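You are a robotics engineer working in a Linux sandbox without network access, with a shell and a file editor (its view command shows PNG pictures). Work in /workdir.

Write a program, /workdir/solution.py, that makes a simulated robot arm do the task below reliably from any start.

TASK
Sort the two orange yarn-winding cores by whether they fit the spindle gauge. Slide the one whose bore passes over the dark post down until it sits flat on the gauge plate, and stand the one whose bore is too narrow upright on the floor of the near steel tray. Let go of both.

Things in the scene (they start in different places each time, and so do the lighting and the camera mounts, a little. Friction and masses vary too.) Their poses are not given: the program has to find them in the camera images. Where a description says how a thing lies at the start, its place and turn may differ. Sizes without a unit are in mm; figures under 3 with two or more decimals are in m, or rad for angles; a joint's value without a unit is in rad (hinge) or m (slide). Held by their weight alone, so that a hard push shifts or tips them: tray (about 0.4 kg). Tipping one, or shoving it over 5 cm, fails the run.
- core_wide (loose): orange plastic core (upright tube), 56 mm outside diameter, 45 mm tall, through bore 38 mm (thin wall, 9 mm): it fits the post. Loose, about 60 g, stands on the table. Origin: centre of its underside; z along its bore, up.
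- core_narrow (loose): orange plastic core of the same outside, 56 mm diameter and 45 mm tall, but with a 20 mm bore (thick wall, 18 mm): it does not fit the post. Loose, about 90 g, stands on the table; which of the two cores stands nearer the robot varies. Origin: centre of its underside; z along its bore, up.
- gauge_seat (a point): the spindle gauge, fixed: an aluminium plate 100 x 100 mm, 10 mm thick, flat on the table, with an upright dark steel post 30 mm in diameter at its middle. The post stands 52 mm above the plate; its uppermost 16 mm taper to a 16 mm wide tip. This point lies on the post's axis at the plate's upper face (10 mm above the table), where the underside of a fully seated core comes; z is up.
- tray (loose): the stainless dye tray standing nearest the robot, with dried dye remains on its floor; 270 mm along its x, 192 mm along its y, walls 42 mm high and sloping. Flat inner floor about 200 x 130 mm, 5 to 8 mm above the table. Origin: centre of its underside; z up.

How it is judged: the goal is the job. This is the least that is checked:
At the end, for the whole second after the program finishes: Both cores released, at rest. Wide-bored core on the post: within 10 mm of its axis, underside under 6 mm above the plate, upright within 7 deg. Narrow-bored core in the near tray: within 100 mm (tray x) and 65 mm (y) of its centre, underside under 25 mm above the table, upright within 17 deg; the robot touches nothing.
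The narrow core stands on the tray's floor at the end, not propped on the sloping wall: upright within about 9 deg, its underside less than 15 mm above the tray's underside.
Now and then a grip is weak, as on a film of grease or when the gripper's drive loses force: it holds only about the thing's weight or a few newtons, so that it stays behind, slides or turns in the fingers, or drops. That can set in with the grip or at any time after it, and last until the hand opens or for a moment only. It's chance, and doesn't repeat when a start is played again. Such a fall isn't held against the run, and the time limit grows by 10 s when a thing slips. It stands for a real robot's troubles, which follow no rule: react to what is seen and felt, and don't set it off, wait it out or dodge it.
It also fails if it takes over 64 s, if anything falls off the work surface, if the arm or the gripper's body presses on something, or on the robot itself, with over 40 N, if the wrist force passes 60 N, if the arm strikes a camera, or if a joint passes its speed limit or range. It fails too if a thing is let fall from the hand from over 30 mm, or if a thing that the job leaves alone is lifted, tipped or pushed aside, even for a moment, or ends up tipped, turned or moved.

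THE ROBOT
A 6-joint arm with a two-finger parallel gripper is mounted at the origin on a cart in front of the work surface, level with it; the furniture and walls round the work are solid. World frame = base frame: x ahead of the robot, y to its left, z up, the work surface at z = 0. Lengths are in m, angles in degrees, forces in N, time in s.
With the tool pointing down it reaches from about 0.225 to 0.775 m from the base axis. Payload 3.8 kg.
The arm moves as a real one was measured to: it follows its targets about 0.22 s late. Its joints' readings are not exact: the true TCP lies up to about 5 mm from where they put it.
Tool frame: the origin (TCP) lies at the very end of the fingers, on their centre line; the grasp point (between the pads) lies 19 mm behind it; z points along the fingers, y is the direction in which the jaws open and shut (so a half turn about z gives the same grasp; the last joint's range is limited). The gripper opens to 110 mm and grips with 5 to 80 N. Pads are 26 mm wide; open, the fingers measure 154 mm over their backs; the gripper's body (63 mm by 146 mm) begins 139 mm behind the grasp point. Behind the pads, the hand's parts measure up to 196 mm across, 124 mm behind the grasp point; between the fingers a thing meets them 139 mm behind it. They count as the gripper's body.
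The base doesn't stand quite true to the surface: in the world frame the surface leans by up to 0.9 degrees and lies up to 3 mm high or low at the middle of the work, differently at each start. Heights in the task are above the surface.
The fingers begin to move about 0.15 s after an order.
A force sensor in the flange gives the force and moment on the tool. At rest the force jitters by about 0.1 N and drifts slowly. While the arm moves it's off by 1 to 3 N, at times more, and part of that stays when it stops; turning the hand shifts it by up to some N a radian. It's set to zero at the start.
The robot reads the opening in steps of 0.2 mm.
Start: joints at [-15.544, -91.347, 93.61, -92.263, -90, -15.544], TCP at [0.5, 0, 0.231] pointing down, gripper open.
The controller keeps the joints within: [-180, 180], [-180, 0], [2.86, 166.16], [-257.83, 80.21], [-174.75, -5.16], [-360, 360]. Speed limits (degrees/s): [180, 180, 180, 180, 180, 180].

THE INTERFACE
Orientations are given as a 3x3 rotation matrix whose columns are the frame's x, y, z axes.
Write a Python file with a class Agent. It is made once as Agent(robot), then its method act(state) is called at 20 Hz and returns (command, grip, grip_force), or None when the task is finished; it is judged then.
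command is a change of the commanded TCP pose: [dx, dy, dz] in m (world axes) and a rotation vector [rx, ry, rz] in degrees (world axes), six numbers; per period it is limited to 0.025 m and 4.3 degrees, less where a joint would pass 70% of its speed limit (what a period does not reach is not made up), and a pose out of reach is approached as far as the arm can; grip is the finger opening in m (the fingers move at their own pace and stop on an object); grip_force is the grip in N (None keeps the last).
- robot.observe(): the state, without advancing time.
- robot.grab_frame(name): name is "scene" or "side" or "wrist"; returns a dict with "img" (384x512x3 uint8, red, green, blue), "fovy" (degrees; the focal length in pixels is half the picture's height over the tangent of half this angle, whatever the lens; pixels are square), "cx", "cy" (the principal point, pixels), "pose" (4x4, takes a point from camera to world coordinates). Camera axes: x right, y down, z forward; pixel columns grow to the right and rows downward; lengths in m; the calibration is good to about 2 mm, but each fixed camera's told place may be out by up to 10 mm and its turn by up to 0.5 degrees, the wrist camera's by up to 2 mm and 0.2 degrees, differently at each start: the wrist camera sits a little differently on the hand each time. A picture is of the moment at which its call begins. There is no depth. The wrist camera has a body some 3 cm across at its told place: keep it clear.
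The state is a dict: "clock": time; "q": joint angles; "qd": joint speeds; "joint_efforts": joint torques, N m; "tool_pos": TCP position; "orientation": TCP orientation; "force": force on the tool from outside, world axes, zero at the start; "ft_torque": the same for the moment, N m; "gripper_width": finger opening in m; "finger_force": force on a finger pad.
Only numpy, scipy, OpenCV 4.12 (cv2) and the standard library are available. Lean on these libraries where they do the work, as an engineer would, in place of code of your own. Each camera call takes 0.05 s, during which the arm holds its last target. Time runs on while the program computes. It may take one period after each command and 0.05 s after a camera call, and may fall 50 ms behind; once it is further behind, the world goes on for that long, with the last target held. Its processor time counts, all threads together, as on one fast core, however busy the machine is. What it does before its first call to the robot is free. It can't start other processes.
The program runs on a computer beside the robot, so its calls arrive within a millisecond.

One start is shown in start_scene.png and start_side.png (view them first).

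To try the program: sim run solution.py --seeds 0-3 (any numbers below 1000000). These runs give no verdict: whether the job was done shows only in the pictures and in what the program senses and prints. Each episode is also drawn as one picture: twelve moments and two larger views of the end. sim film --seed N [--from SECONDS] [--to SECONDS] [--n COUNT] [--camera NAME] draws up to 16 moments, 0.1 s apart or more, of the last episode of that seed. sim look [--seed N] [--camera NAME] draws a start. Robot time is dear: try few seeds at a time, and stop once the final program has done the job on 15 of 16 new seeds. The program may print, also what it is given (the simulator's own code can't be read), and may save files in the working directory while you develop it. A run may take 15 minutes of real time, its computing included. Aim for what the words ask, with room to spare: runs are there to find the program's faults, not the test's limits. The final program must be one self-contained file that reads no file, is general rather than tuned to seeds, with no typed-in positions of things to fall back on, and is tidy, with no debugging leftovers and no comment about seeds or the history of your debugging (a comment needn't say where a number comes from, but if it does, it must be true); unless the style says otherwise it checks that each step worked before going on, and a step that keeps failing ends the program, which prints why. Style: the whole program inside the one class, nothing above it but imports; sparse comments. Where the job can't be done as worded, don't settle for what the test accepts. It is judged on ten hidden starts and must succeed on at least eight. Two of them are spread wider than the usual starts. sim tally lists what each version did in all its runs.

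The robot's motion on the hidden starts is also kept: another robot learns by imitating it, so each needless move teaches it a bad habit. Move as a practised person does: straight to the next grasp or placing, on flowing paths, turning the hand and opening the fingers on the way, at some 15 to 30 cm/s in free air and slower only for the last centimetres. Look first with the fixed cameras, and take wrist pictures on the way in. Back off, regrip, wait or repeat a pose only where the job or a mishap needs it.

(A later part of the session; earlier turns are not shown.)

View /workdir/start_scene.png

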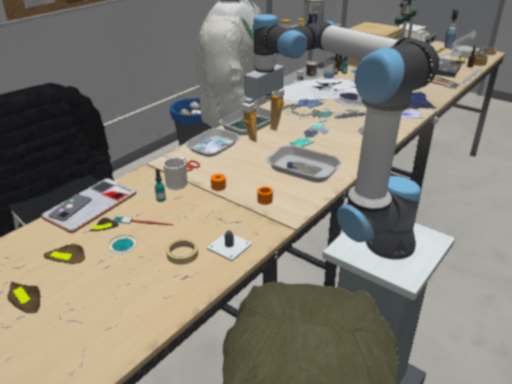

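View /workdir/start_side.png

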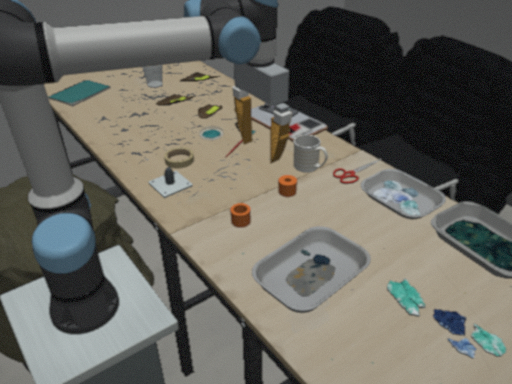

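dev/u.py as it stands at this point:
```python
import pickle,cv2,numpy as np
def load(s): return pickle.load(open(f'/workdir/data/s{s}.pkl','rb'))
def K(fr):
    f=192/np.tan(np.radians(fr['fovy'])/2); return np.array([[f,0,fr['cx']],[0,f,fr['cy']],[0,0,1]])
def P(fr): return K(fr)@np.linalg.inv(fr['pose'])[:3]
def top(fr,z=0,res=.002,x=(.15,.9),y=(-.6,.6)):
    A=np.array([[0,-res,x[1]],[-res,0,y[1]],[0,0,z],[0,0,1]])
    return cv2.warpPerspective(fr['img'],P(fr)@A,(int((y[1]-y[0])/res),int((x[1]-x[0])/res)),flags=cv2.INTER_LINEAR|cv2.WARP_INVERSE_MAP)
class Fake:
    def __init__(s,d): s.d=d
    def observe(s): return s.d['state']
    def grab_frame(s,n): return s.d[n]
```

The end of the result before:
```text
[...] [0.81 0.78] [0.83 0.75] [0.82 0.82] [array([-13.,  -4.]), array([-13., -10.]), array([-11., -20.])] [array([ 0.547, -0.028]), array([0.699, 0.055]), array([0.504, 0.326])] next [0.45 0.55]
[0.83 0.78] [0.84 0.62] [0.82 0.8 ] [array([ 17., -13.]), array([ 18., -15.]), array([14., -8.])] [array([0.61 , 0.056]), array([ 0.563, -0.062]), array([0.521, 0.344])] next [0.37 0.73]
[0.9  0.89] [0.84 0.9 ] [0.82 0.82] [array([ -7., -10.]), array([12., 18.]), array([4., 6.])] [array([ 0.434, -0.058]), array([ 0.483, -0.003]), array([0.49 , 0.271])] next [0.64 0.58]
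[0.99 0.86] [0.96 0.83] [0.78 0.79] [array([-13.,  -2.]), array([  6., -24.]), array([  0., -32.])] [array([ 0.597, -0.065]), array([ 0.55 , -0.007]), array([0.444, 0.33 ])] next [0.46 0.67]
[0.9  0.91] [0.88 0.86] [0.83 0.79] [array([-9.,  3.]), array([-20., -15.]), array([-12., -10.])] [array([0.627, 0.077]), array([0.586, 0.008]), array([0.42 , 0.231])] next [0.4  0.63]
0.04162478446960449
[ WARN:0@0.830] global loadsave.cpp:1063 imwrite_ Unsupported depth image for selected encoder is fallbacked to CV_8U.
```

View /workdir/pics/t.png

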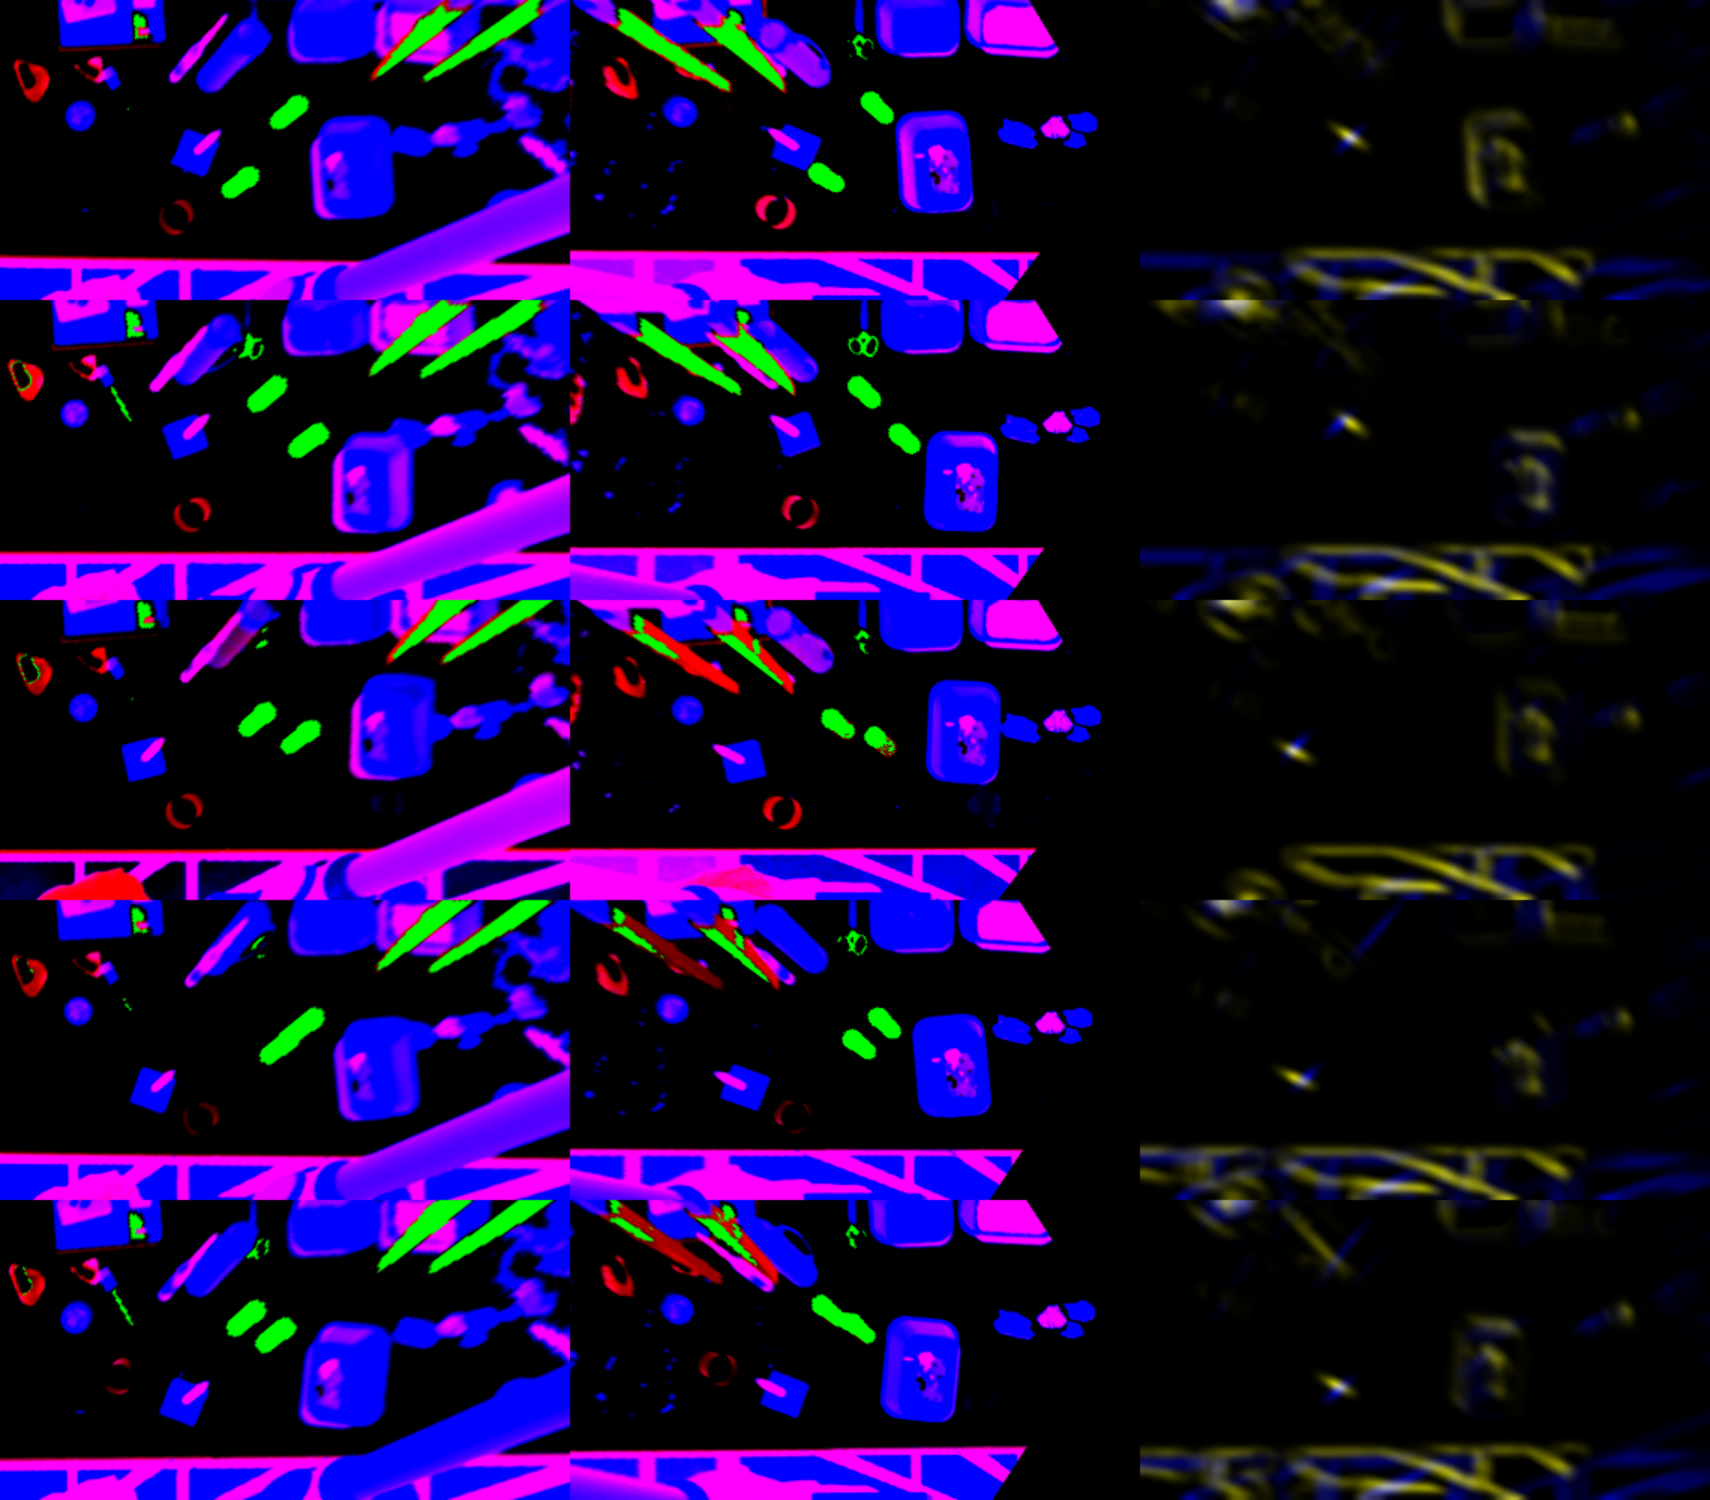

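```bash
cd /workdir; cat > solution.py <<'E'
from collections import deque
from types import SimpleNamespace

import cv2
import numpy as np
from scipy import ndimage
from scipy.optimize import least_squares
from scipy.spatial.transform import Rotation


class Agent:
    """Sorts two cores: the wide bore onto the gauge post, the narrow bore into the near tray.

    A hand pose is (x, y, z, yaw, pitch), in m and degrees; the pitch is about the jaw axis.
    """

    CORE_R, CORE_H = 0.028, 0.045
    PLATE_H, POST_TOP = 0.010, 0.062
    POST_PROFILE = ((0.015, 0.010), (0.015, 0.046), (0.008, 0.062))
    TRAY_SIZE, TRAY_H, TRAY_FLOOR = np.array([0.270, 0.192]), 0.042, 0.0065
    GRASP_DEPTH, OPEN_TO_TAKE, OPEN_TO_LEAVE, GRIP_FORCE = 0.010, 0.080, 0.072, 20.0
    PERIOD, SPEED, TURN_RATE = 0.05, 0.20, 60.0
    CELL, CORNER, CELLS = 0.004, np.array([0.12, -0.76]), (200, 380)
    UP = np.array([0.0, 0.0, 1.0])
    ANGLES = np.linspace(0, 2 * np.pi, 48, endpoint=False)
    CIRCLE = np.column_stack([np.cos(ANGLES), np.sin(ANGLES)])

    def __init__(self, robot):
        cv2.setNumThreads(1)
        self.robot = robot
        self.cells = self.CORNER + self.CELL * np.moveaxis(np.indices(self.CELLS), 0, -1)
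        self.state = robot.observe()
        self.origin = self.sent = self.measured()
        self.strokes = []
        self.opening = self.state["gripper_width"]
        self.job = self.run()

    def act(self, state):
        self.state = state
        try:
            next(self.job)
        except StopIteration:
            return None
        except RuntimeError as reason:
            print("Stopped:", reason)
            return None
        step = self.target(self.now() + self.PERIOD) - self.sent
        step /= max(1.0, np.linalg.norm(step[:3]) / 0.024, np.linalg.norm(step[3:]) / 4.2)
        turn = Rotation.from_matrix(self.axes(self.sent + step) @ self.axes(self.sent).T)
        self.sent = self.sent + step
        return np.r_[step[:3], turn.as_rotvec(degrees=True)], self.opening, self.GRIP_FORCE

    # The job

    def run(self):
        self.survey()
        for core in self.cores:
            yield from self.pick(core)
            yield from self.place(core)
        self.stroke([0, 0, 0.07, 0, 0], self.now(), 0.6)
        yield from self.settle()

    def pick(self, core):
        yaw = self.best_yaw(core, core.centre)
        goal = lambda: np.r_[core.centre - self.GRASP_DEPTH * self.UP, yaw, 0]
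        self.opening = self.OPEN_TO_TAKE
        arrival = self.travel(goal(), 0.075)
        sightings = deque(maxlen=3)
        down = None
        while down is None or self.now() < down + 0.4:
            view = self.picture("wrist")
            outline = self.outline(view, view.orange, core.centre, 0.05)
            if outline is not None:
                sightings.append((view.P, outline))
                core.centre, error = self.fit(sightings, self.core_shape, core.centre, [0.05, 0.05, 0.002])
                self.log('core', core.centre, error, len(outline), self.bore(view, core.centre))
                self.steer(goal())
            for _ in range(3):
                if down is None and self.now() > arrival - 0.35:
                    down = self.now()
                    self.stroke([0, 0, goal()[2] - self.destination()[2], 0, 0], down, 0.8)
                yield
        yield from self.settle()
        self.opening = 0.0
        end = self.now() + 0.8
        while self.now() < end:
            yield
        self.picture("wrist")

    def place(self, core):
        site = self.gauge if core.wide else self.tray
        floor = self.PLATE_H if core.wide else self.TRAY_FLOOR
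        yaw = self.best_yaw(core, site, face=core.wide)
        z = self.destination()[2] + floor
        goal = lambda: np.r_[site[:2], z, yaw, 0]
        arrival = self.travel(goal(), 0.095)
        sightings = deque(maxlen=3)
        while self.now() < arrival:
            view = self.picture("wrist")
            outline = self.outline(view, view.dark > 0.5, site + 0.035 * self.UP, 0.045) if core.wide else None
            if outline is not None:
                sightings.append((view.P, outline))
                site, error = self.fit(sightings, self.post_shape, site, [0.05, 0.05, 0.002])
                self.log('post', site, error, len(outline))
                self.steer(goal())
            for _ in range(3):
                yield
        self.stroke([0, 0, z + 0.007 - self.destination()[2], 0, 0], self.now(), 1.0)
        self.stroke([0, 0, -0.016, 0, 0], self.now() + 0.7, 1.2)
        forces = deque(maxlen=10)
        while not self.arrived():
            forces.append(self.state["force"][2])
            if forces[-1] - np.median(forces) > 4:
                self.log('touch', self.measured(), z)
                self.halt(self.measured())
                break
            yield
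        self.opening = self.OPEN_TO_LEAVE
        while self.state["gripper_width"] < self.opening - 0.004:
            yield
        core.centre = site + (floor + self.CORE_H / 2) * self.UP

    def log(self, *a):
        pass

    # Motion: the target is a sum of smooth strokes that overlap in time

    def now(self):
        return self.robot.observe()["clock"]

    @staticmethod
    def axes(pose):
        return Rotation.from_euler("ZY", pose[3:], degrees=True).as_matrix() * [-1, 1, -1]

    def measured(self):
        turn = Rotation.from_matrix(self.state["orientation"] * [-1, 1, -1])
        return np.r_[self.state["tool_pos"], turn.as_euler("ZYX", degrees=True)[:2]]

    def stroke(self, change, start, duration):
        self.strokes.append((np.asarray(change, float), start, duration))
        return start + duration

    def target(self, time):
        return self.origin + sum(change * (1 - np.cos(np.pi * np.clip((time - start) / duration, 0, 1))) / 2
                                 for change, start, duration in self.strokes)

    def destination(self):
        return self.target(np.inf)

    def halt(self, pose):
        self.origin, self.strokes = pose, []

    def steer(self, goal):
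        change = (goal - self.destination()) * [1, 1, 0, 1, 1]
        self.stroke(change, self.now(), self.duration(change))

    def duration(self, change):
        return 0.3 + max(np.linalg.norm(change[:3]) / self.SPEED * 0.85, np.linalg.norm(change[3:]) / self.TURN_RATE * 0.85)

    def travel(self, goal, height):
        start = self.now()
        change = np.r_[goal[:2], height, goal[3:]] - self.destination()
        if change[2] > 0:
            rise = change * [0, 0, 1, 0, 0]
            self.stroke(rise, start, self.duration(rise))
            start, change = start + 0.6 * self.duration(rise), change - rise
        return self.stroke(change, start, self.duration(change))

    def arrived(self):
        end = max((start + duration for _, start, duration in self.strokes), default=0)
        near = np.linalg.norm(self.measured()[:3] - self.destination()[:3]) < 0.002
        return self.now() > end + (0 if near else 0.6)

    def settle(self):
        while not self.arrived():
            yield

    def best_yaw(self, core, site, face=False):
        heights = self.heights.copy()
        for other in self.cores:
            if other is not core:
                heights[self.distance_map(other.centre) < self.CORE_R] = self.CORE_H
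        heights[self.distance_map(site) < 0.02] = 0
        room = np.minimum(ndimage.distance_transform_edt(heights < 0.02) * self.CELL,
                          ndimage.distance_transform_edt(heights < 0.07) * self.CELL - 0.02)
        here = self.destination()
        way = site[:2] - here[:2]
        pads = np.array([(x, y) for x in (-0.013, 0, 0.013) for y in (-0.062, -0.04, 0.04, 0.062)])

        def cost(yaw):
            axes = self.axes([0, 0, 0, yaw, 0])[:2, :2]
            index = (site[:2] + pads @ axes.T - self.CORNER) / self.CELL
            clearance = ndimage.map_coordinates(room, index.T, order=1, mode="nearest").min()
            behind = max(0, axes[:, 0] @ way / np.linalg.norm(way) - 0.1) if face else 0
            return abs(yaw - here[3]) / 90 + 120 * max(0, 0.025 - clearance) + 2 * behind

        return min(np.r_[here[3], np.arange(-90, 91, 5.0)], key=cost)

    # Vision

    def picture(self, name):
        state = self.robot.observe()
        frame = self.robot.grab_frame(name)
        img = frame["img"].astype(np.float32)
        focal = img.shape[0] / 2 / np.tan(np.radians(frame["fovy"]) / 2)
        lens = np.array([[focal, 0, frame["cx"]], [0, focal, frame["cy"]], [0, 0, 1]])
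        hand = np.eye(4)
        hand[:3, :3], hand[:3, 3] = state["orientation"], state["tool_pos"]
        view = SimpleNamespace(img=img, P=lens @ np.linalg.inv(frame["pose"])[:3], hand=hand)
        red, green, blue = cv2.split(cv2.GaussianBlur(img, (3, 3), 0.6))
        value, warmth = np.maximum(red, blue), red - blue
        saturation = warmth / (value + 8)
        wood = np.zeros(red.shape, bool)
        wood[::4, ::4] = True
        wood &= (saturation > 0.12) & (saturation < 0.42) & (value > 80)
        wood_value, wood_warmth, wood_saturation = (np.median(a[wood]) for a in (value, warmth, saturation))
        view.hidden = self.hand_mask(view, state["gripper_width"])
        view.orange = (saturation > wood_saturation + 0.22) & (red - green > 0.2 * warmth) & ~view.hidden
        view.grey = np.clip((0.8 - warmth / wood_warmth) / 0.3, 0, 1)
        view.dark = np.clip((0.75 - value / wood_value) / 0.2, 0, 1) * ~(view.orange | view.hidden)
        return view

    def hand_mask(self, view, width):
        mask = np.zeros(view.img.shape[:2], np.uint8)
        inner = width / 2 - 0.003
        parts = [[(x, side * y, z) for x in (-0.016, 0.016)
                  for y, z in ((inner, 0.002), (inner + 0.009, 0.002), (inner, -0.13), (inner + 0.042, -0.13))]
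                 for side in (-1, 1)]
        for corners in parts:
            pixels = self.project(view.P @ view.hand, np.array(corners))
            cv2.fillConvexPoly(mask, cv2.convexHull(np.round(pixels).astype(np.int32)), 1)
        return mask > 0

    @staticmethod
    def project(P, points):
        pixels = points @ P[:, :3].T + P[:, 3]
        return pixels[..., :2] / pixels[..., 2:]

    def rings(self, profile, centre, axis):
        across = np.cross(axis, [0.36, 0.48, 0.8] if abs(axis[2]) < 0.5 else [1, 0, 0])
        across /= np.linalg.norm(across)
        circle = self.CIRCLE @ np.array([across, np.cross(axis, across)])
        return np.vstack([centre + radius * circle + z * axis for radius, z in profile])

    def core_shape(self, centre, axis=UP):
        return self.rings(((self.CORE_R, -self.CORE_H / 2), (self.CORE_R, self.CORE_H / 2)), centre, axis)

    def post_shape(self, foot):
        return self.rings(self.POST_PROFILE, foot, self.UP)

    def outline(self, view, mask, centre, radius):
        """Unoccluded silhouette points of the blob near a point, or None if too little of it shows."""
        pixel = self.project(view.P, centre)
        scale = np.linalg.norm(view.P[1, :3]) / (view.P[2] @ np.r_[centre, 1]) * 0.87
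        window = np.zeros(mask.shape, np.uint8)
        cv2.circle(window, np.round(pixel).astype(int).tolist(), int(abs(radius * scale)), 1, -1)
        blob = cv2.morphologyEx(window & mask, cv2.MORPH_OPEN, np.ones((3, 3), np.uint8))
        count, labels, stats, _ = cv2.connectedComponentsWithStats(blob)
        if count < 2:
            return None
        blob = (labels == 1 + stats[1:, cv2.CC_STAT_AREA].argmax()).astype(np.uint8)
        contour = cv2.findContours(blob, cv2.RETR_EXTERNAL, cv2.CHAIN_APPROX_NONE)[0][0]
        usable = cv2.polylines(np.zeros_like(blob), [cv2.convexHull(contour)], True, 1, 3)
        usable &= cv2.erode(window & ~view.hidden, np.ones((5, 5), np.uint8), borderValue=0)
        points = contour[:, 0][usable[contour[:, 0, 1], contour[:, 0, 0]] > 0]
        return points if len(points) > 70 else None

    def fit(self, sightings, shape, guess, spread):
        """Fits the parameters of a convex shape to silhouettes; gives them and the misfit in pixels."""
        def gaps(params):
            model = shape(params)
            return np.concatenate([(points @ self.CIRCLE.T - (self.project(P, model) @ self.CIRCLE.T).max(0)).max(1) + 0.5
                                   for P, points in sightings])

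        found = least_squares(gaps, guess, loss="soft_l1", f_scale=0.7, x_scale=0.001, max_nfev=15, ftol=1e-3).x
        return found, np.percentile(abs(gaps(found)), 75)

    def bore(self, view, centre, axis=UP):
        """How unlike the end face looks between the two bore radii: high for the wide bore."""
        def colours(radius):
            pixels = self.project(view.P, self.rings([(radius, self.CORE_H / 2)], centre, axis))
            return cv2.remap(view.img, pixels[None].astype(np.float32), None, cv2.INTER_LINEAR)[0]

        face = np.median(colours(0.0235), axis=0)
        return np.median(np.linalg.norm(colours(0.0135) - face, axis=1)) / np.linalg.norm(face)

    # The first look, with the fixed cameras

    def plan_view(self, view, image, z):
        lift = np.array([[0, self.CELL, self.CORNER[0]], [self.CELL, 0, self.CORNER[1]], [0, 0, z], [0, 0, 1]])
        return cv2.warpPerspective(image.astype(np.float32), view.P @ lift, self.CELLS[::-1],
                                   flags=cv2.INTER_LINEAR | cv2.WARP_INVERSE_MAP)

    def disc_mean(self, view, image, z, outer, inner=-1.0):
        n = int(outer / self.CELL)
        radius = self.CELL * np.hypot(*np.mgrid[-n:n + 1, -n:n + 1])
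        disc = ((radius <= outer) & (radius > inner)).astype(np.float32)
        return cv2.filter2D(self.plan_view(view, image, z), -1, disc / disc.sum())

    def distance_map(self, point):
        return np.linalg.norm(self.cells - point[:2], axis=-1)

    def peak(self, scores, allowed, what, least):
        """Each camera's own place for the peak on which the cameras agree."""
        joint = np.prod([cv2.GaussianBlur(score, None, 2.5) for score in scores], axis=0) * allowed
        near = allowed & (self.distance_map(self.cells.reshape(-1, 2)[joint.argmax()]) < 0.026)
        self.log(what, [score[near].max() for score in scores])
        if np.mean([score[near].max() for score in scores]) < least:
            raise RuntimeError(f"the fixed cameras do not show {what}")
        return np.array([self.cells[near & (score > score[near].max() - 0.03)].mean(0) for score in scores])

    def core_score(self, view):
        return np.mean([self.disc_mean(view, view.orange, z, self.CORE_R) for z in (0, self.CORE_H)], axis=0)

    def gauge_score(self, view):
        post = np.mean([self.disc_mean(view, view.dark, z, 0.013) for z in (0.012, 0.03, 0.046)], axis=0)
        plate = self.disc_mean(view, view.grey * (1 - view.dark), self.PLATE_H, 0.048, 0.024)
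        table = 1 - self.disc_mean(view, view.grey, self.PLATE_H, 0.10, 0.075)
        return post * plate * table

    def find_tray(self, views, reach):
        grey = np.min([self.plan_view(view, view.grey, self.TRAY_H) for view in views], axis=0)
        offsets = self.CELL * np.moveaxis(np.mgrid[-45:46, -45:46], 0, -1)
        yaws = np.radians(np.arange(-90, 90, 7.5))
        scores = []
        for yaw in yaws:
            edge = self.tray_edge(offsets, yaw)
            inside, outside = (edge < 0) & (edge > -0.03), (edge > 0) & (edge < 0.025)
            scores.append(cv2.filter2D(grey, -1, (inside / inside.sum() - outside / outside.sum()).astype(np.float32)))
        best = np.max(scores, axis=0) * reach
        peaks = np.argwhere((best == ndimage.maximum_filter(best, 41)) & (best > max(0.4, 0.7 * best.max())))
        if not len(peaks):
            raise RuntimeError("the fixed cameras do not show the tray")
        i, j = min(peaks, key=lambda cell: np.linalg.norm(self.cells[tuple(cell)]))
        self.log('tray', best[i, j], len(peaks))
        return np.r_[self.cells[i, j], 0], yaws[np.argmax([score[i, j] for score in scores])]

    def tray_edge(self, offsets, yaw):
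        """Signed distance from the tray's rim, for offsets from its centre."""
        corner = 0.045
        local = abs(offsets @ Rotation.from_euler("z", yaw).as_matrix()[:2, :2]) - self.TRAY_SIZE / 2 + corner
        return np.linalg.norm(np.maximum(local, 0), axis=-1) + np.minimum(local.max(-1), 0) - corner

    def map_heights(self, views):
        """Heights of the tray, the gauge and whatever else stands about, without the cores."""
        solids = [np.maximum(view.grey, view.dark) for view in views]
        levels = np.arange(0.01, 0.17, 0.015)
        filled = [np.min([self.plan_view(v, s, z) for v, s in zip(views, solids)], axis=0) > 0.5 for z in levels]
        heights = np.r_[0, levels][np.logical_and.accumulate(filled).sum(0)]
        labels = ndimage.label(heights)[0]
        heights[np.isin(labels, labels[0])] = 0
        rim = self.tray_edge(self.cells - self.tray[:2], self.tray_yaw)
        from_post = self.distance_map(self.gauge)
        heights[(rim < 0.03) | (from_post < 0.075)] = 0
        heights[(rim < 0) & (rim > -0.018)] = self.TRAY_H
        heights[from_post < 0.016] = self.POST_TOP
        return heights

    def survey(self):
        views = [self.picture(name) for name in ("scene", "side")]
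        reach = abs(self.distance_map(np.zeros(2)) - 0.51) < 0.3
        scores = [self.core_score(view) for view in views]
        first = self.peak(scores, reach, "a core", 0.45)
        second = self.peak(scores, reach & (self.distance_map(first.mean(0)) > 0.05), "a second core", 0.45)
        gauge = self.peak([self.gauge_score(view) for view in views], reach, "the gauge", 0.3)
        self.cores = []
        for spots in (first, second):
            bores = []
            for view, spot in zip(views, spots):
                bores.append(self.bore(view, np.r_[spot, self.CORE_H / 2]))
            self.log('bores', bores)
            self.cores.append(SimpleNamespace(centre=np.r_[spots.mean(0), self.CORE_H / 2], bore=sum(bores)))
        self.cores.sort(key=lambda core: -core.bore)
        self.cores[0].wide, self.cores[1].wide = True, False
        # Shift each camera so that both agree on where these three things stand.
        shifts = np.median([spots - spots.mean(0) for spots in (first, second, gauge)], axis=0)
        for view, shift in zip(views, shifts):
            view.P[:, 3] += view.P[:, :2] @ shift
        self.gauge = np.r_[gauge.mean(0), 0]
        self.tray, self.tray_yaw = self.find_tray(views, reach)
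        self.heights = self.map_heights(views)
E
cat > dev/off.py <<'E'
import sys,time; sys.path[:0]=['dev','.']
from u import *; from solution import Agent
np.set_printoptions(precision=3,suppress=True,linewidth=200)
class A(Agent):
    def log(s,*a): print(*[np.round(x,2) if not isinstance(x,str) else x for x in a],end=' ')
tiles=[]
for s in range(12):
    d=load(s); a=A(Fake(d)); t=time.time(); a.survey(); print('\n',s,round(time.time()-t,2),[c.centre[:2] for c in a.cores],a.gauge,a.tray,np.degrees(a.tray_yaw).round(), [a.best_yaw(c,c.centre).round() for c in a.cores])
    v=a.picture('wrist')
    im=a.plan_view(v,v.img,.042)*1.2
    im[a.heights>0]=im[a.heights>0]*.4+.6*cv2.applyColorMap((a.heights*1500).clip(0,255).astype(np.uint8),cv2.COLORMAP_TURBO)[...,::-1][a.heights>0]
    im[(abs(a.distance_map(a.cores[0].centre)-.028)<.002)]=(0,255,0); im[(abs(a.distance_map(a.cores[1].centre)-.028)<.002)]=(255,0,255)
    tiles.append(cv2.resize(im[::-1,::-1][:,50:-50],None,fx=2,fy=2))
    for c in a.cores:
        o=a.outline(v,v.orange,c.centre,.05)
        if o is not None:
            p,e=a.fit([(v.P,o)],a.core_shape,c.centre,0); print('   core',(p-c.centre)*1000,round(e,2),len(o),round(a.bore(v,p),2))
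    o=a.outline(v,v.dark>.5,a.gauge+[0,0,.035],.045)
    if o is not None:
        p,e=a.fit([(v.P,o)],a.post_shape,a.gauge,0); print('   post',(p-a.gauge)*1000,round(e,2),len(o))
cv2.imwrite('pics/t.png',np.vstack([np.hstack(tiles[i:i+3]) for i in range(0,12,3)]).clip(0,255).astype(np.uint8)[...,::-1])
E
python3 dev/off.py
```

View /workdir/pics/t.png

```text
a core [0.86 0.91] a second core [0.8  0.89] the gauge [0.8  0.82] bores [0.14 0.08] bores [0.25 0.43] tray 0.78 1 
 0 0.15 [array([ 0.643, -0.041]), array([0.452, 0.096])] [0.551 0.198 0.   ] [ 0.48  -0.208  0.   ] 0.0 [np.float64(-0.0), np.float64(-0.0)]
   core [15.998 -1.924 -0.306] 0.42 105 0.44
   core [ 6.755 -1.876 -3.09 ] 0.47 99 0.02
   post [ 7.843  6.363 -5.497] 0.35 93
a core [0.84 0.9 ] a second core [0.85 0.87] the gauge [0.75 0.82] bores [0.35 0.37] bores [0.24 0.11] tray 0.71 1 
 1 0.15 [array([ 0.561, -0.104]), array([0.688, 0.006])] [0.59 0.21 0.  ] [ 0.436 -0.264  0.   ] 0.0 [np.float64(30.0), np.float64(-0.0)]
   core [  2.785  -7.461 -13.822] 0.54 139 0.37
   core [ 6.94   1.152 -5.278] 0.45 94 0.02
   post [ 1.518  5.113 -3.206] 0.46 98
a core [0.86 0.92] a second core [0.87 0.9 ] the gauge [0.83 0.83] bores [0.25 0.41] bores [0.22 0.08] tray 0.69 1 
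 2 0.12 [array([0.602, 0.094]), array([0.49, 0.05])] [0.556 0.256 0.   ] [ 0.568 -0.14   0.   ] -7.0 [np.float64(-0.0), np.float64(0.0)]
   core [  1.816 -23.529  -6.875] 0.37 99 0.43
   core [ -0.718 -23.111 -12.686] 0.36 81 0.01
   post [ -2.712 -20.832  -3.083] 0.3 72
a core [0.85 0.89] a second core [0.84 0.87] the gauge [0.83 0.81] bores [0.22 0.09] bores [0.39 0.43] tray 0.87 1 
 3 0.13 [array([0.718, 0.028]), array([ 0.563, -0.073])] [0.522 0.258 0.   ] [ 0.484 -0.252  0.   ] -7.0 [np.float64(-0.0), np.float64(-0.0)]
   core [-3.741  3.611 -4.977] 0.39 132 0.02
   post [-6.013 11.528 -6.83 ] 0.42 102
a core [0.82 0.9 ] a second core [0.8  0.87] the gauge [0.82 0.83] bores [0.23 0.08] bores [0.3  0.42] tray 0.86 1 
 4 0.14 [array([ 0.687, -0.045]), array([ 0.425, -0.017])] [0.37 0.23 0.  ] [ 0.612 -0.236  0.   ] 0.0 [np.float64(-0.0), np.float64(-0.0)]
   core [ 5.35   2.396 -5.24 ] 0.34 100 0.63
   core [-5.436  3.989 -7.782] 0.37 132 0.02
a core [0.91 0.91] a second core [0.89 0.9 ] the gauge [0.82 0.81] bores [0.13 0.08] bores [0.42 0.44] tray 0.75 1 
 5 0.14 [array([0.632, 0.101]), array([0.438, 0.103])] [0.552 0.217 0.   ] [ 0.504 -0.28   0.   ] -7.0 [np.float64(-0.0), np.float64(-0.0)]
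   core [-2.051 -2.904 -7.156] 0.44 147 0.61
   core [ -7.373  -2.931 -10.444] 0.47 82 0.02
   post [-6.232  1.358 -9.651] 0.4 94
a core [0.85 0.94] a second core [0.83 0.93] the gauge [0.82 0.82] bores [0.31 0.4 ] bores [0.19 0.07] tray 0.87 1 
 6 0.14 [array([0.733, 0.054]), array([0.47 , 0.029])] [0.621 0.244 0.   ] [ 0.488 -0.168  0.   ] 0.0 [np.float64(-0.0), np.float64(-0.0)]
   core [-21.947  -7.48   -4.447] 0.43 87 0.01
   post [-20.888  -4.502  -6.783] 0.37 74
a core [0.81 0.88] a second core [0.82 0.88] the gauge [0.83 0.8 ] bores [0.3 0.4] bores [0.26 0.07] tray 0.73 1 
 7 0.14 [array([ 0.547, -0.027]), array([0.699, 0.056])] [0.503 0.325 0.   ] [ 0.52  -0.236  0.   ] 0.0 [np.float64(-0.0), np.float64(-0.0)]
   core [10.196 -9.781 -0.722] 0.33 129 0.32
   core [11.216 -6.755 -4.511] 0.35 74 nan
a core [0.86 0.89] a second core [0.85 0.87] the gauge [0.8 0.8] bores [0.29 0.36] bores [0.21 0.06] tray 0.73 1 
 8 0.14 [array([0.611, 0.056]), array([ 0.563, -0.061])] [0.522 0.344 0.   ] [ 0.576 -0.296  0.   ] 0.0 [np.float64(-0.0), np.float64(-0.0)]
   core [-8.56  16.686 -4.558] 0.35 107 0.39
   core [-8.559 16.279 -2.184] 0.36 126 0.02
a core [0.91 0.94] a second core [0.85 0.95] the gauge [0.82 0.82] bores [0.18 0.09] bores [0.38 0.21] tray 0.87 1 
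 9 0.14 [array([ 0.483, -0.002]), array([ 0.432, -0.06 ])] [0.49  0.271 0.   ] [ 0.544 -0.212  0.   ] 7.0 [np.float64(15.0), np.float64(65.0)]
   core [12.502 -6.663 -6.861] 0.46 126 0.3
   core [  0.813 -17.026 -12.766] 0.33 80 0.02
   post [ 8.149 -5.178 -7.387] 0.37 100
a core [0.98 0.89] a second core [0.95 0.89] the gauge [0.71 0.8 ] bores [0.05 0.04] bores [0.11 0.22] tray 0.52 2 
 10 0.14 [array([ 0.549, -0.008]), array([ 0.597, -0.064])] [0.443 0.329 0.   ] [ 0.12  -0.304  0.   ] 0.0 [np.float64(-25.0), np.float64(-25.0)]
   core [-3.883 -4.074 -3.515] 0.37 128 0.39
   core [  9.618 -16.407  -6.587] 0.32 103 0.01
a core [0.86 0.96] a second core [0.86 0.93] the gauge [0.83 0.81] bores [0.21 0.05] bores [0.25 0.12] tray 0.87 1 
 11 0.14 [array([0.585, 0.007]), array([0.628, 0.078])] [0.42 0.23 0.  ] [ 0.46  -0.176  0.   ] -7.0 [np.float64(20.0), np.float64(20.0)]
   core [ -2.864 -14.418  -6.209] 0.34 132 0.54
   core [  2.049  -4.501 -10.831] 0.41 143 0.01
/workdir/solution.py:285: RuntimeWarning: invalid value encountered in scalar divide
  return np.median(np.linalg.norm(colours(0.0135) - face, axis=1)) / np.linalg.norm(face)
```

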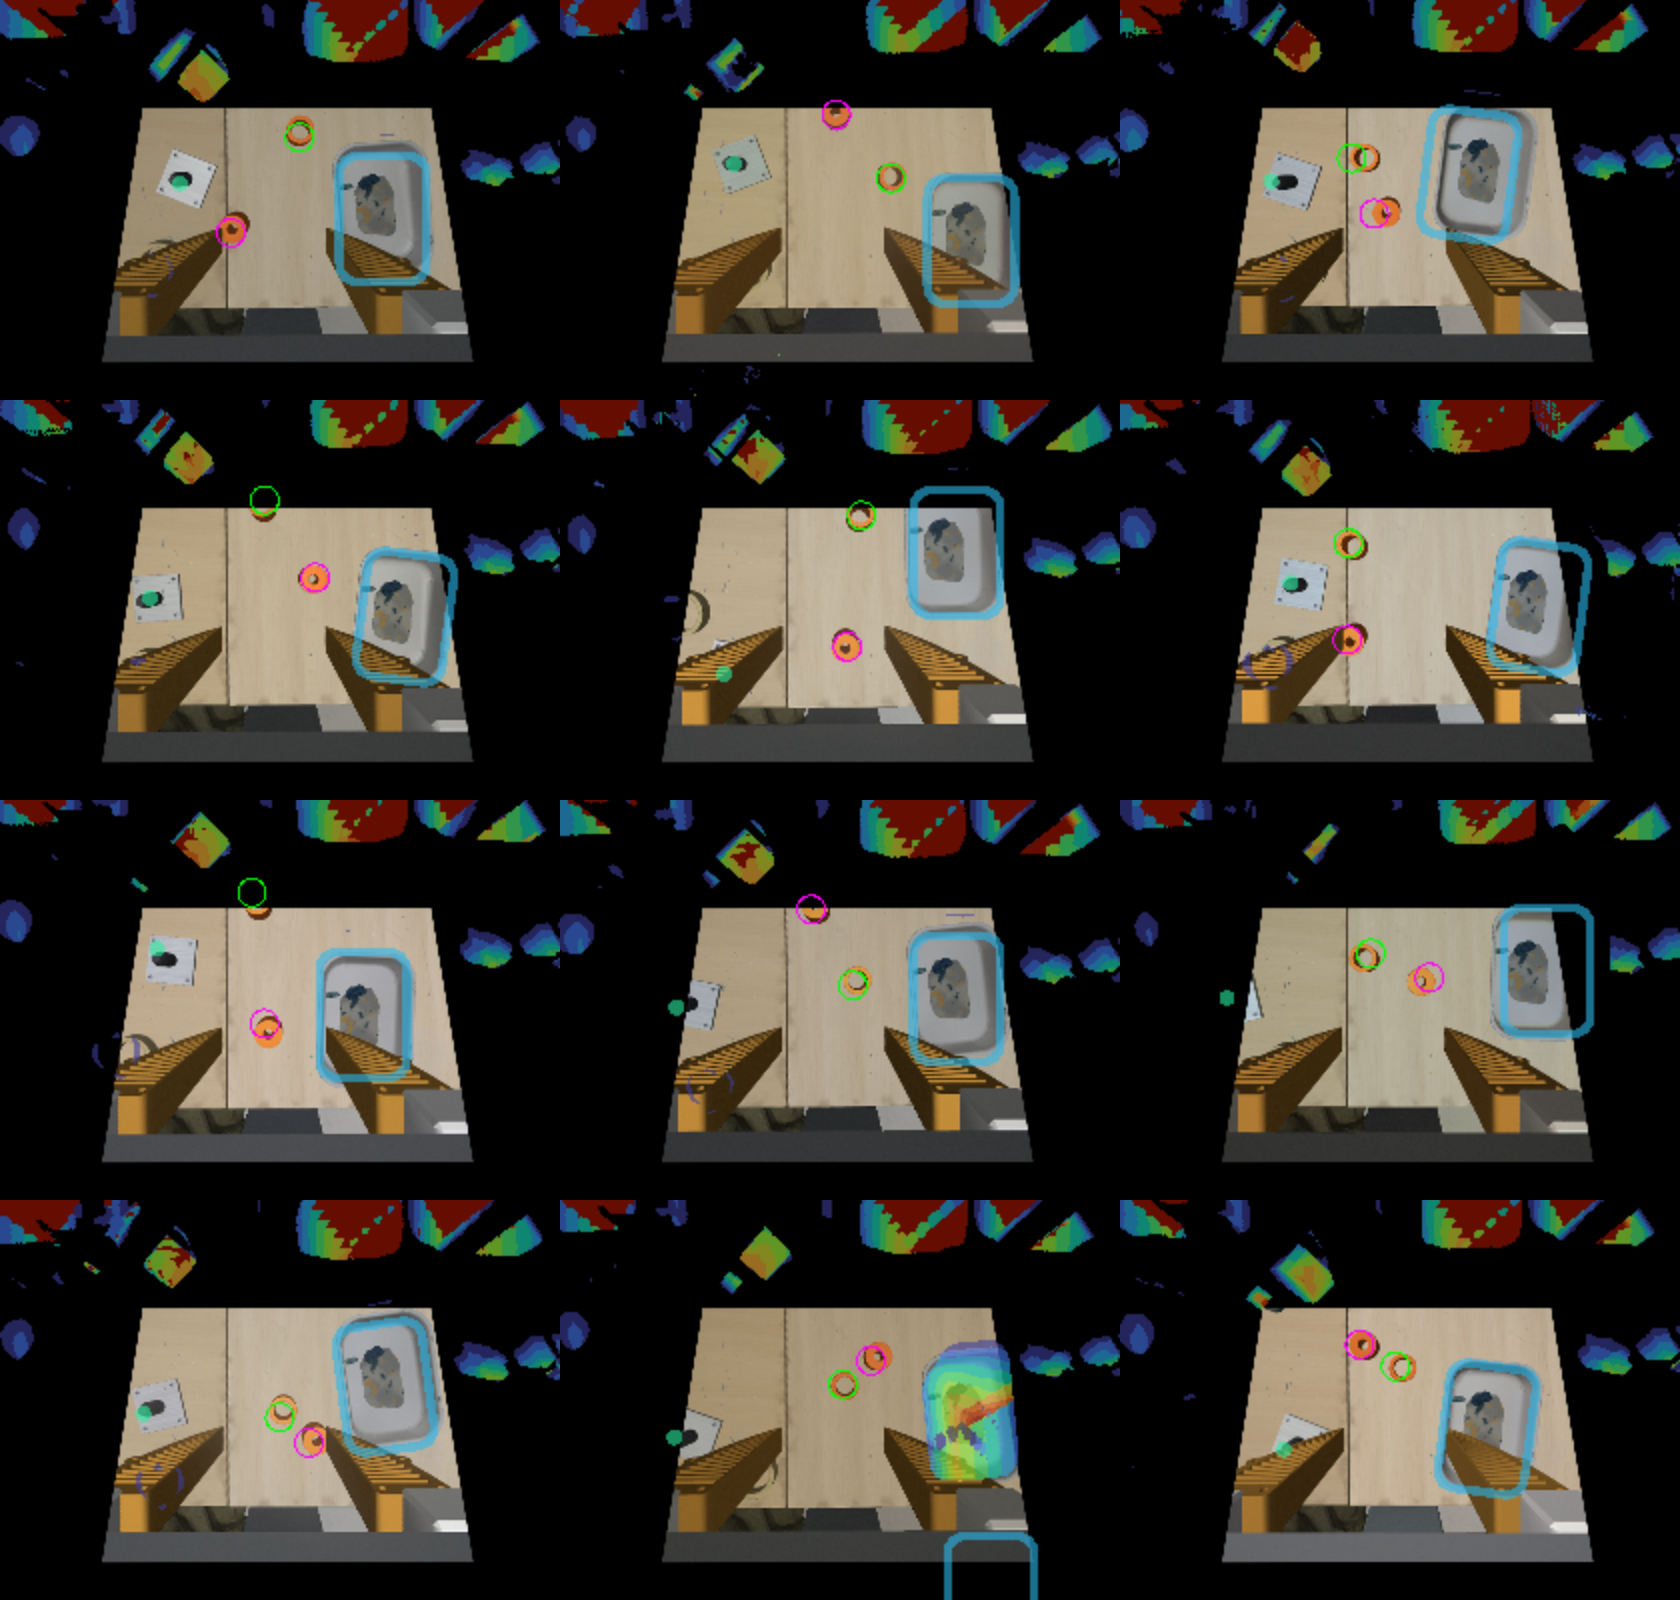

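```bash
cd /workdir; python3 - <<'E'
s=open('solution.py').read()
i=s.index("    def survey(self):")
s=s[:i]+'''    def spot_things(self, views, reach):
        scores = [self.core_score(view) for view in views]
        first = self.peak(scores, reach, "a core", 0.45)
        second = self.peak(scores, reach & (self.distance_map(first[0]) > 0.05), "a second core", 0.45)
        return np.array([first, second, self.peak([self.gauge_score(view) for view in views], reach, "the gauge", 0.3)])

    def survey(self):
        views = [self.picture(name) for name in ("scene", "side")]
        wrist = self.picture("wrist")
        reach = abs(self.distance_map(np.zeros(2)) - 0.51) < 0.3
        spots = self.spot_things(views, reach)
        # Shift the fixed cameras to agree with each other and with what the wrist camera sees.
        shifts = np.median(spots[:, 1:] - spots[:, 1:].mean(1, keepdims=True), axis=0)
        errors = []
        for spot, is_core in zip(spots[:, 1:].mean(1), (True, True, False)):
            guess = np.r_[spot, self.CORE_H / 2 if is_core else 0.035]
            outline = self.outline(wrist, wrist.orange if is_core else wrist.dark > 0.5, guess, 0.06)
            if outline is not None:
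                shape = (lambda xy: self.core_shape(np.r_[xy, self.CORE_H / 2])) if is_core else lambda xy: self.post_shape(np.r_[xy, 0])
                found, misfit = self.fit([(wrist.P, outline)], shape, spot, 0)
                if misfit < 1.5:
                    errors.append(spot - found)
        for view, shift in zip(views, shifts + (np.median(errors, axis=0) if errors else 0)):
            view.P[:, 3] += view.P[:, :2] @ shift
        first, second, gauge = self.spot_things(views, reach)[:, 0]
        centres = sorted((np.r_[xy, self.CORE_H / 2] for xy in (first, second)),
                         key=lambda centre: -sum(self.bore(view, centre) for view in views))
        self.log('bores', [[self.bore(view, centre) for view in views] for centre in centres])
        self.cores = [SimpleNamespace(centre=centre, wide=wide) for centre, wide in zip(centres, (True, False))]
        self.gauge = np.r_[gauge, 0]
        self.tray, self.tray_yaw = self.find_tray(views, reach)
        self.heights = self.map_heights(views)
'''
s=s.replace('''        return np.array([self.cells[near & (score > score[near].max() - 0.03)].mean(0) for score in scores])''','''        return [self.cells[near & (score > 0.96 * score[near].max())].mean(0) for score in [joint] + scores]''')
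s=s.replace('''"""Each camera's own place for the peak on which the cameras agree."""''','''"""The peak on which the cameras agree, followed by each camera's own place for it."""''')
s=s.replace('''            scores.append(cv2.filter2D(grey, -1, (inside / inside.sum() - outside / outside.sum()).astype(np.float32)))''','''            template = (inside / inside.sum() - outside / outside.sum()).astype(np.float32)
            scores.append(cv2.filter2D(grey, -1, template, borderType=cv2.BORDER_REPLICATE))''')
s=s.replace("solids = [np.maximum(view.grey, view.dark) for","solids = [np.max([view.grey, view.dark, view.hidden], axis=0) for")
open('solution.py','w').write(s)
E
python3 dev/off.py 2>&1 | sed 's/a core.*bores/bores/'
cat > dev/mk.py <<'E'
import sys
s=open('/workdir/solution.py').read().replace('class Agent:','class Base:')
s+='''

import pickle, time
np.set_printoptions(precision=4,suppress=True,linewidth=200)
class Tap:
    def __init__(s,r): s.r=r; s.frames=[]
    def observe(s): return s.r.observe()
    def grab_frame(s,n):
        st=s.r.observe(); f=s.r.grab_frame(n); s.frames.append((n,st,f)); return f
class Agent(Base):
    def __init__(s,r):
        s.rows=[]; super().__init__(Tap(r))
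    def log(s,*a): print('%.2f'%s.now(),*[np.round(x,4) if not isinstance(x,(str,type(None))) else x for x in a])
    def act(s,st):
        try: out=super().act(st)
        except Exception:
            import traceback; print(traceback.format_exc()); out=None
        s.rows.append((st,s.sent.copy(),s.opening))
        if out is None or st['clock']>63:
            k='%05d'%int(abs(s.robot.frames[0][2]['pose'][0,3])*1e5)
            pickle.dump((s.rows,s.robot.frames),open(f'/workdir/data/run_{k}.pkl','wb')); print('saved',k)
            return None
        return out
'''
if len(sys.argv)>1: s+=open(sys.argv[1]).read()
open('/workdir/dev/logged.py','w').write(s)
E
cat > dev/go.sh <<'E'
cd /workdir; python3 dev/mk.py $2; sim run dev/logged.py --seeds $1 > dev/last.log 2>&1
python3 - <<'F'
import re,os
t=open('dev/last.log').read()
for b in re.split(r'(?m)^(?=seed \d+:)',t):
    m=re.match(r'seed (\d+):',b); k=re.search(r'saved (\d+)',b)
    if m and k: os.replace(f'data/run_{k[1]}.pkl',f'data/r{m[1]}.pkl')
F
cat dev/last.log
E
bash dev/go.sh 0
```

```text
/workdir/solution.py:285: RuntimeWarning: invalid value encountered in scalar divide
  return np.median(np.linalg.norm(colours(0.0135) - face, axis=1)) / np.linalg.norm(face)
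bores [[0.25 0.41]
 [0.15 0.08]] tray 0.78 1 
 0 0.21 [array([ 0.652, -0.043]), array([0.46 , 0.094])] [0.558 0.198 0.   ] [ 0.488 -0.208  0.   ] 0.0 [np.float64(-0.0), np.float64(-0.0)]
   core [ 7.135 -0.157 -2.268] 0.39 149 0.43
   core [-0.779  0.524 -3.09 ] 0.47 99 0.02
   post [ 0.843  6.363 -5.497] 0.35 93
bores [[0.35 0.37]
 [0.25 0.11]] tray 0.71 1 
 1 0.19 [array([ 0.565, -0.103]), array([0.692, 0.007])] [0.592 0.212 0.   ] [ 0.436 -0.264  0.   ] 0.0 [np.float64(25.0), np.float64(-0.0)]
   core [ -0.66   -8.019 -13.825] 0.54 139 0.37
   core [ 3.342 -0.104 -5.298] 0.45 94 0.02
   post [-0.815  3.113 -3.206] 0.46 98
bores [[0.29 0.41]
 [0.25 0.11]] tray 0.68 1 
 2 0.19 [array([0.603, 0.069]), array([0.492, 0.025])] [0.554 0.23  0.   ] [ 0.568 -0.164  0.   ] -7.0 [np.float64(-0.0), np.float64(0.0)]
   core [ 0.391  2.812 -8.703] 0.4 140 0.43
   core [ -2.111   0.822 -10.105] 0.42 127 0.01
   post [-1.301  6.594 -5.926] 0.31 98
bores [[0.34 0.42]
 [0.23 0.1 ]] tray 0.87 1 
 3 0.18 [array([0.712, 0.035]), array([ 0.559, -0.068])] [0.519 0.263 0.   ] [ 0.48  -0.248  0.   ] -7.0 [np.float64(-0.0), np.float64(-0.0)]
   core [-0.048 -1.489 -4.977] 0.39 132 0.02
   post [-2.679  6.861 -6.83 ] 0.42 102
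bores [[0.28 0.38]
 [0.2  0.08]] tray 0.85 1 
 4 0.19 [array([ 0.69 , -0.044]), array([ 0.426, -0.012])] [0.372 0.23  0.   ] [ 0.612 -0.232  0.   ] 0.0 [np.float64(-0.0), np.float64(-0.0)]
   core [ 2.017  1.063 -5.24 ] 0.34 100 0.63
   core [-6.886 -1.111 -7.782] 0.37 132 0.02
bores [[0.42 0.46]
 [0.16 0.08]] tray 0.74 1 
 5 0.18 [array([0.628, 0.097]), array([0.434, 0.1  ])] [0.546 0.214 0.   ] [ 0.5   -0.284  0.   ] -7.0 [np.float64(-0.0), np.float64(-0.0)]
   core [ 1.482  1.22  -7.156] 0.44 147 0.61
   core [ -3.173   0.469 -10.444] 0.47 82 0.02
   post [ 0.102  4.025 -9.651] 0.4 94
bores [[0.31 0.4 ]
 [0.17 0.06]] tray 0.87 1 
 6 0.18 [array([0.715, 0.044]), array([0.45 , 0.021])] [0.599 0.235 0.   ] [ 0.468 -0.176  0.   ] 0.0 [np.float64(-0.0), np.float64(-0.0)]
   core [-1.325  0.45  -4.8  ] 0.39 131 0.01
   post [ 1.069  2.654 -3.907] 0.35 102
bores [[0.29 0.36]
 [0.25 0.07]] tray 0.74 1 
 7 0.19 [array([ 0.559, -0.036]), array([0.709, 0.048])] [0.512 0.318 0.   ] [ 0.528 -0.24   0.   ] 0.0 [np.float64(-0.0), np.float64(-0.0)]
   core [-1.461 -1.182 -0.724] 0.33 129 0.32
   core [ 1.073  0.911 -4.511] 0.35 74 nan
bores [[0.29 0.39]
 [0.19 0.05]] tray 0.73 1 
 8 0.19 [array([0.602, 0.072]), array([ 0.554, -0.044])] [0.514 0.36  0.   ] [ 0.564 -0.28   0.   ] 0.0 [np.float64(-0.0), np.float64(-0.0)]
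   core [ 0.357  0.765 -4.448] 0.37 141 0.39
   core [ 0.345 -0.64  -1.898] 0.33 130 0.02
bores [[0.38 0.37]
 [0.08 0.01]] tray 0.89 1 
 9 0.19 [array([ 0.495, -0.008]), array([ 0.44 , -0.071])] [0.499 0.261 0.   ] [ 0.556 -0.22   0.   ] 7.0 [np.float64(10.0), np.float64(70.0)]
   core [ 0.413 -0.461 -6.861] 0.46 126 0.3
   core [ -7.02   -5.637 -12.767] 0.33 80 0.02
   post [-0.518  4.487 -7.384] 0.37 100
bores [[0.09 0.22]
 [0.19 0.09]] tray 0.72 1 
 10 0.19 [array([ 0.553, -0.017]), array([ 0.607, -0.08 ])] [0.446 0.318 0.   ] [ 0.476 -0.276  0.   ] 0.0 [np.float64(-10.0), np.float64(-10.0)]
   core [-7.249  4.742 -3.515] 0.37 128 0.39
   core [-0.585 -0.573 -6.508] 0.31 139 0.01
bores [[0.24 0.18]
 [0.26 0.05]] tray 0.87 1 
 11 0.19 [array([ 0.584, -0.006]), array([0.629, 0.068])] [0.418 0.218 0.   ] [ 0.46  -0.188  0.   ] -7.0 [np.float64(20.0), np.float64(15.0)]
   core [-1.464 -1.618 -6.209] 0.34 132 0.54
   core [  1.24    5.832 -10.831] 0.41 143 0.01
seed 0: ran (14.72 s, 0.17 s of it while the program computed)
  peaks (forces smoothed over 0.04 s; joint_speed as a share of its limit): {'wrist_N': 13.45, 'joint_speed': 0.36}
  printed:
    0.15 a core [0.8607 0.9097]
    0.15 a second core [0.7964 0.8876]
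    0.15 the gauge [0.805  0.8172]
    0.20 a core [0.8621 0.9082]
    0.20 a second core [0.7984 0.884 ]
    0.20 the gauge [0.8013 0.8286]
    0.20 bores [[0.2515 0.4057]
     [0.1531 0.0752]]
    0.32 tray 0.7807 1
    0.37 core [ 0.6592 -0.043   0.0202] 0.3853 149 0.4345
    0.57 core [ 0.6591 -0.043   0.0203] 0.4034 149 0.434
    0.77 core [ 0.659  -0.0429  0.0206] 0.4233 149 0.4272
    0.97 core [ 0.6585 -0.0429  0.0217] 0.4648 152 0.4204
    1.17 core [ 0.6578 -0.0431  0.0235] 0.5188 160 0.4113
    1.37 core [ 0.6574 -0.0434  0.0241] 0.48 174 0.4166
    1.57 core [ 0.6571 -0.0437  0.0242] 0.5064 195 0.4425
    4.37 post [ 0.5551  0.2022 -0.0019] 0.3942 90
    5.62 touch [ 0.5557  0.2018  0.064  14.9879 -0.0472] 0.0235
    6.52 core [ 0.4421  0.0804 -0.0103] 0.9719 77 0.4382
    6.72 core [0.4616 0.0898 0.0239] 0.6701 106 0.0162
    6.92 core [0.4617 0.0903 0.024 ] 0.8821 150 0.0066
    7.12 core [0.4615 0.0912 0.0237] 0.8008 216 0.0105
    12.27 touch [ 0.488  -0.208   0.0167 45.0001 -0.0043] 0.0204
    saved 41503
seed 0 drawn, picture: /workdir/pics/film_15_0.png
1 run
```

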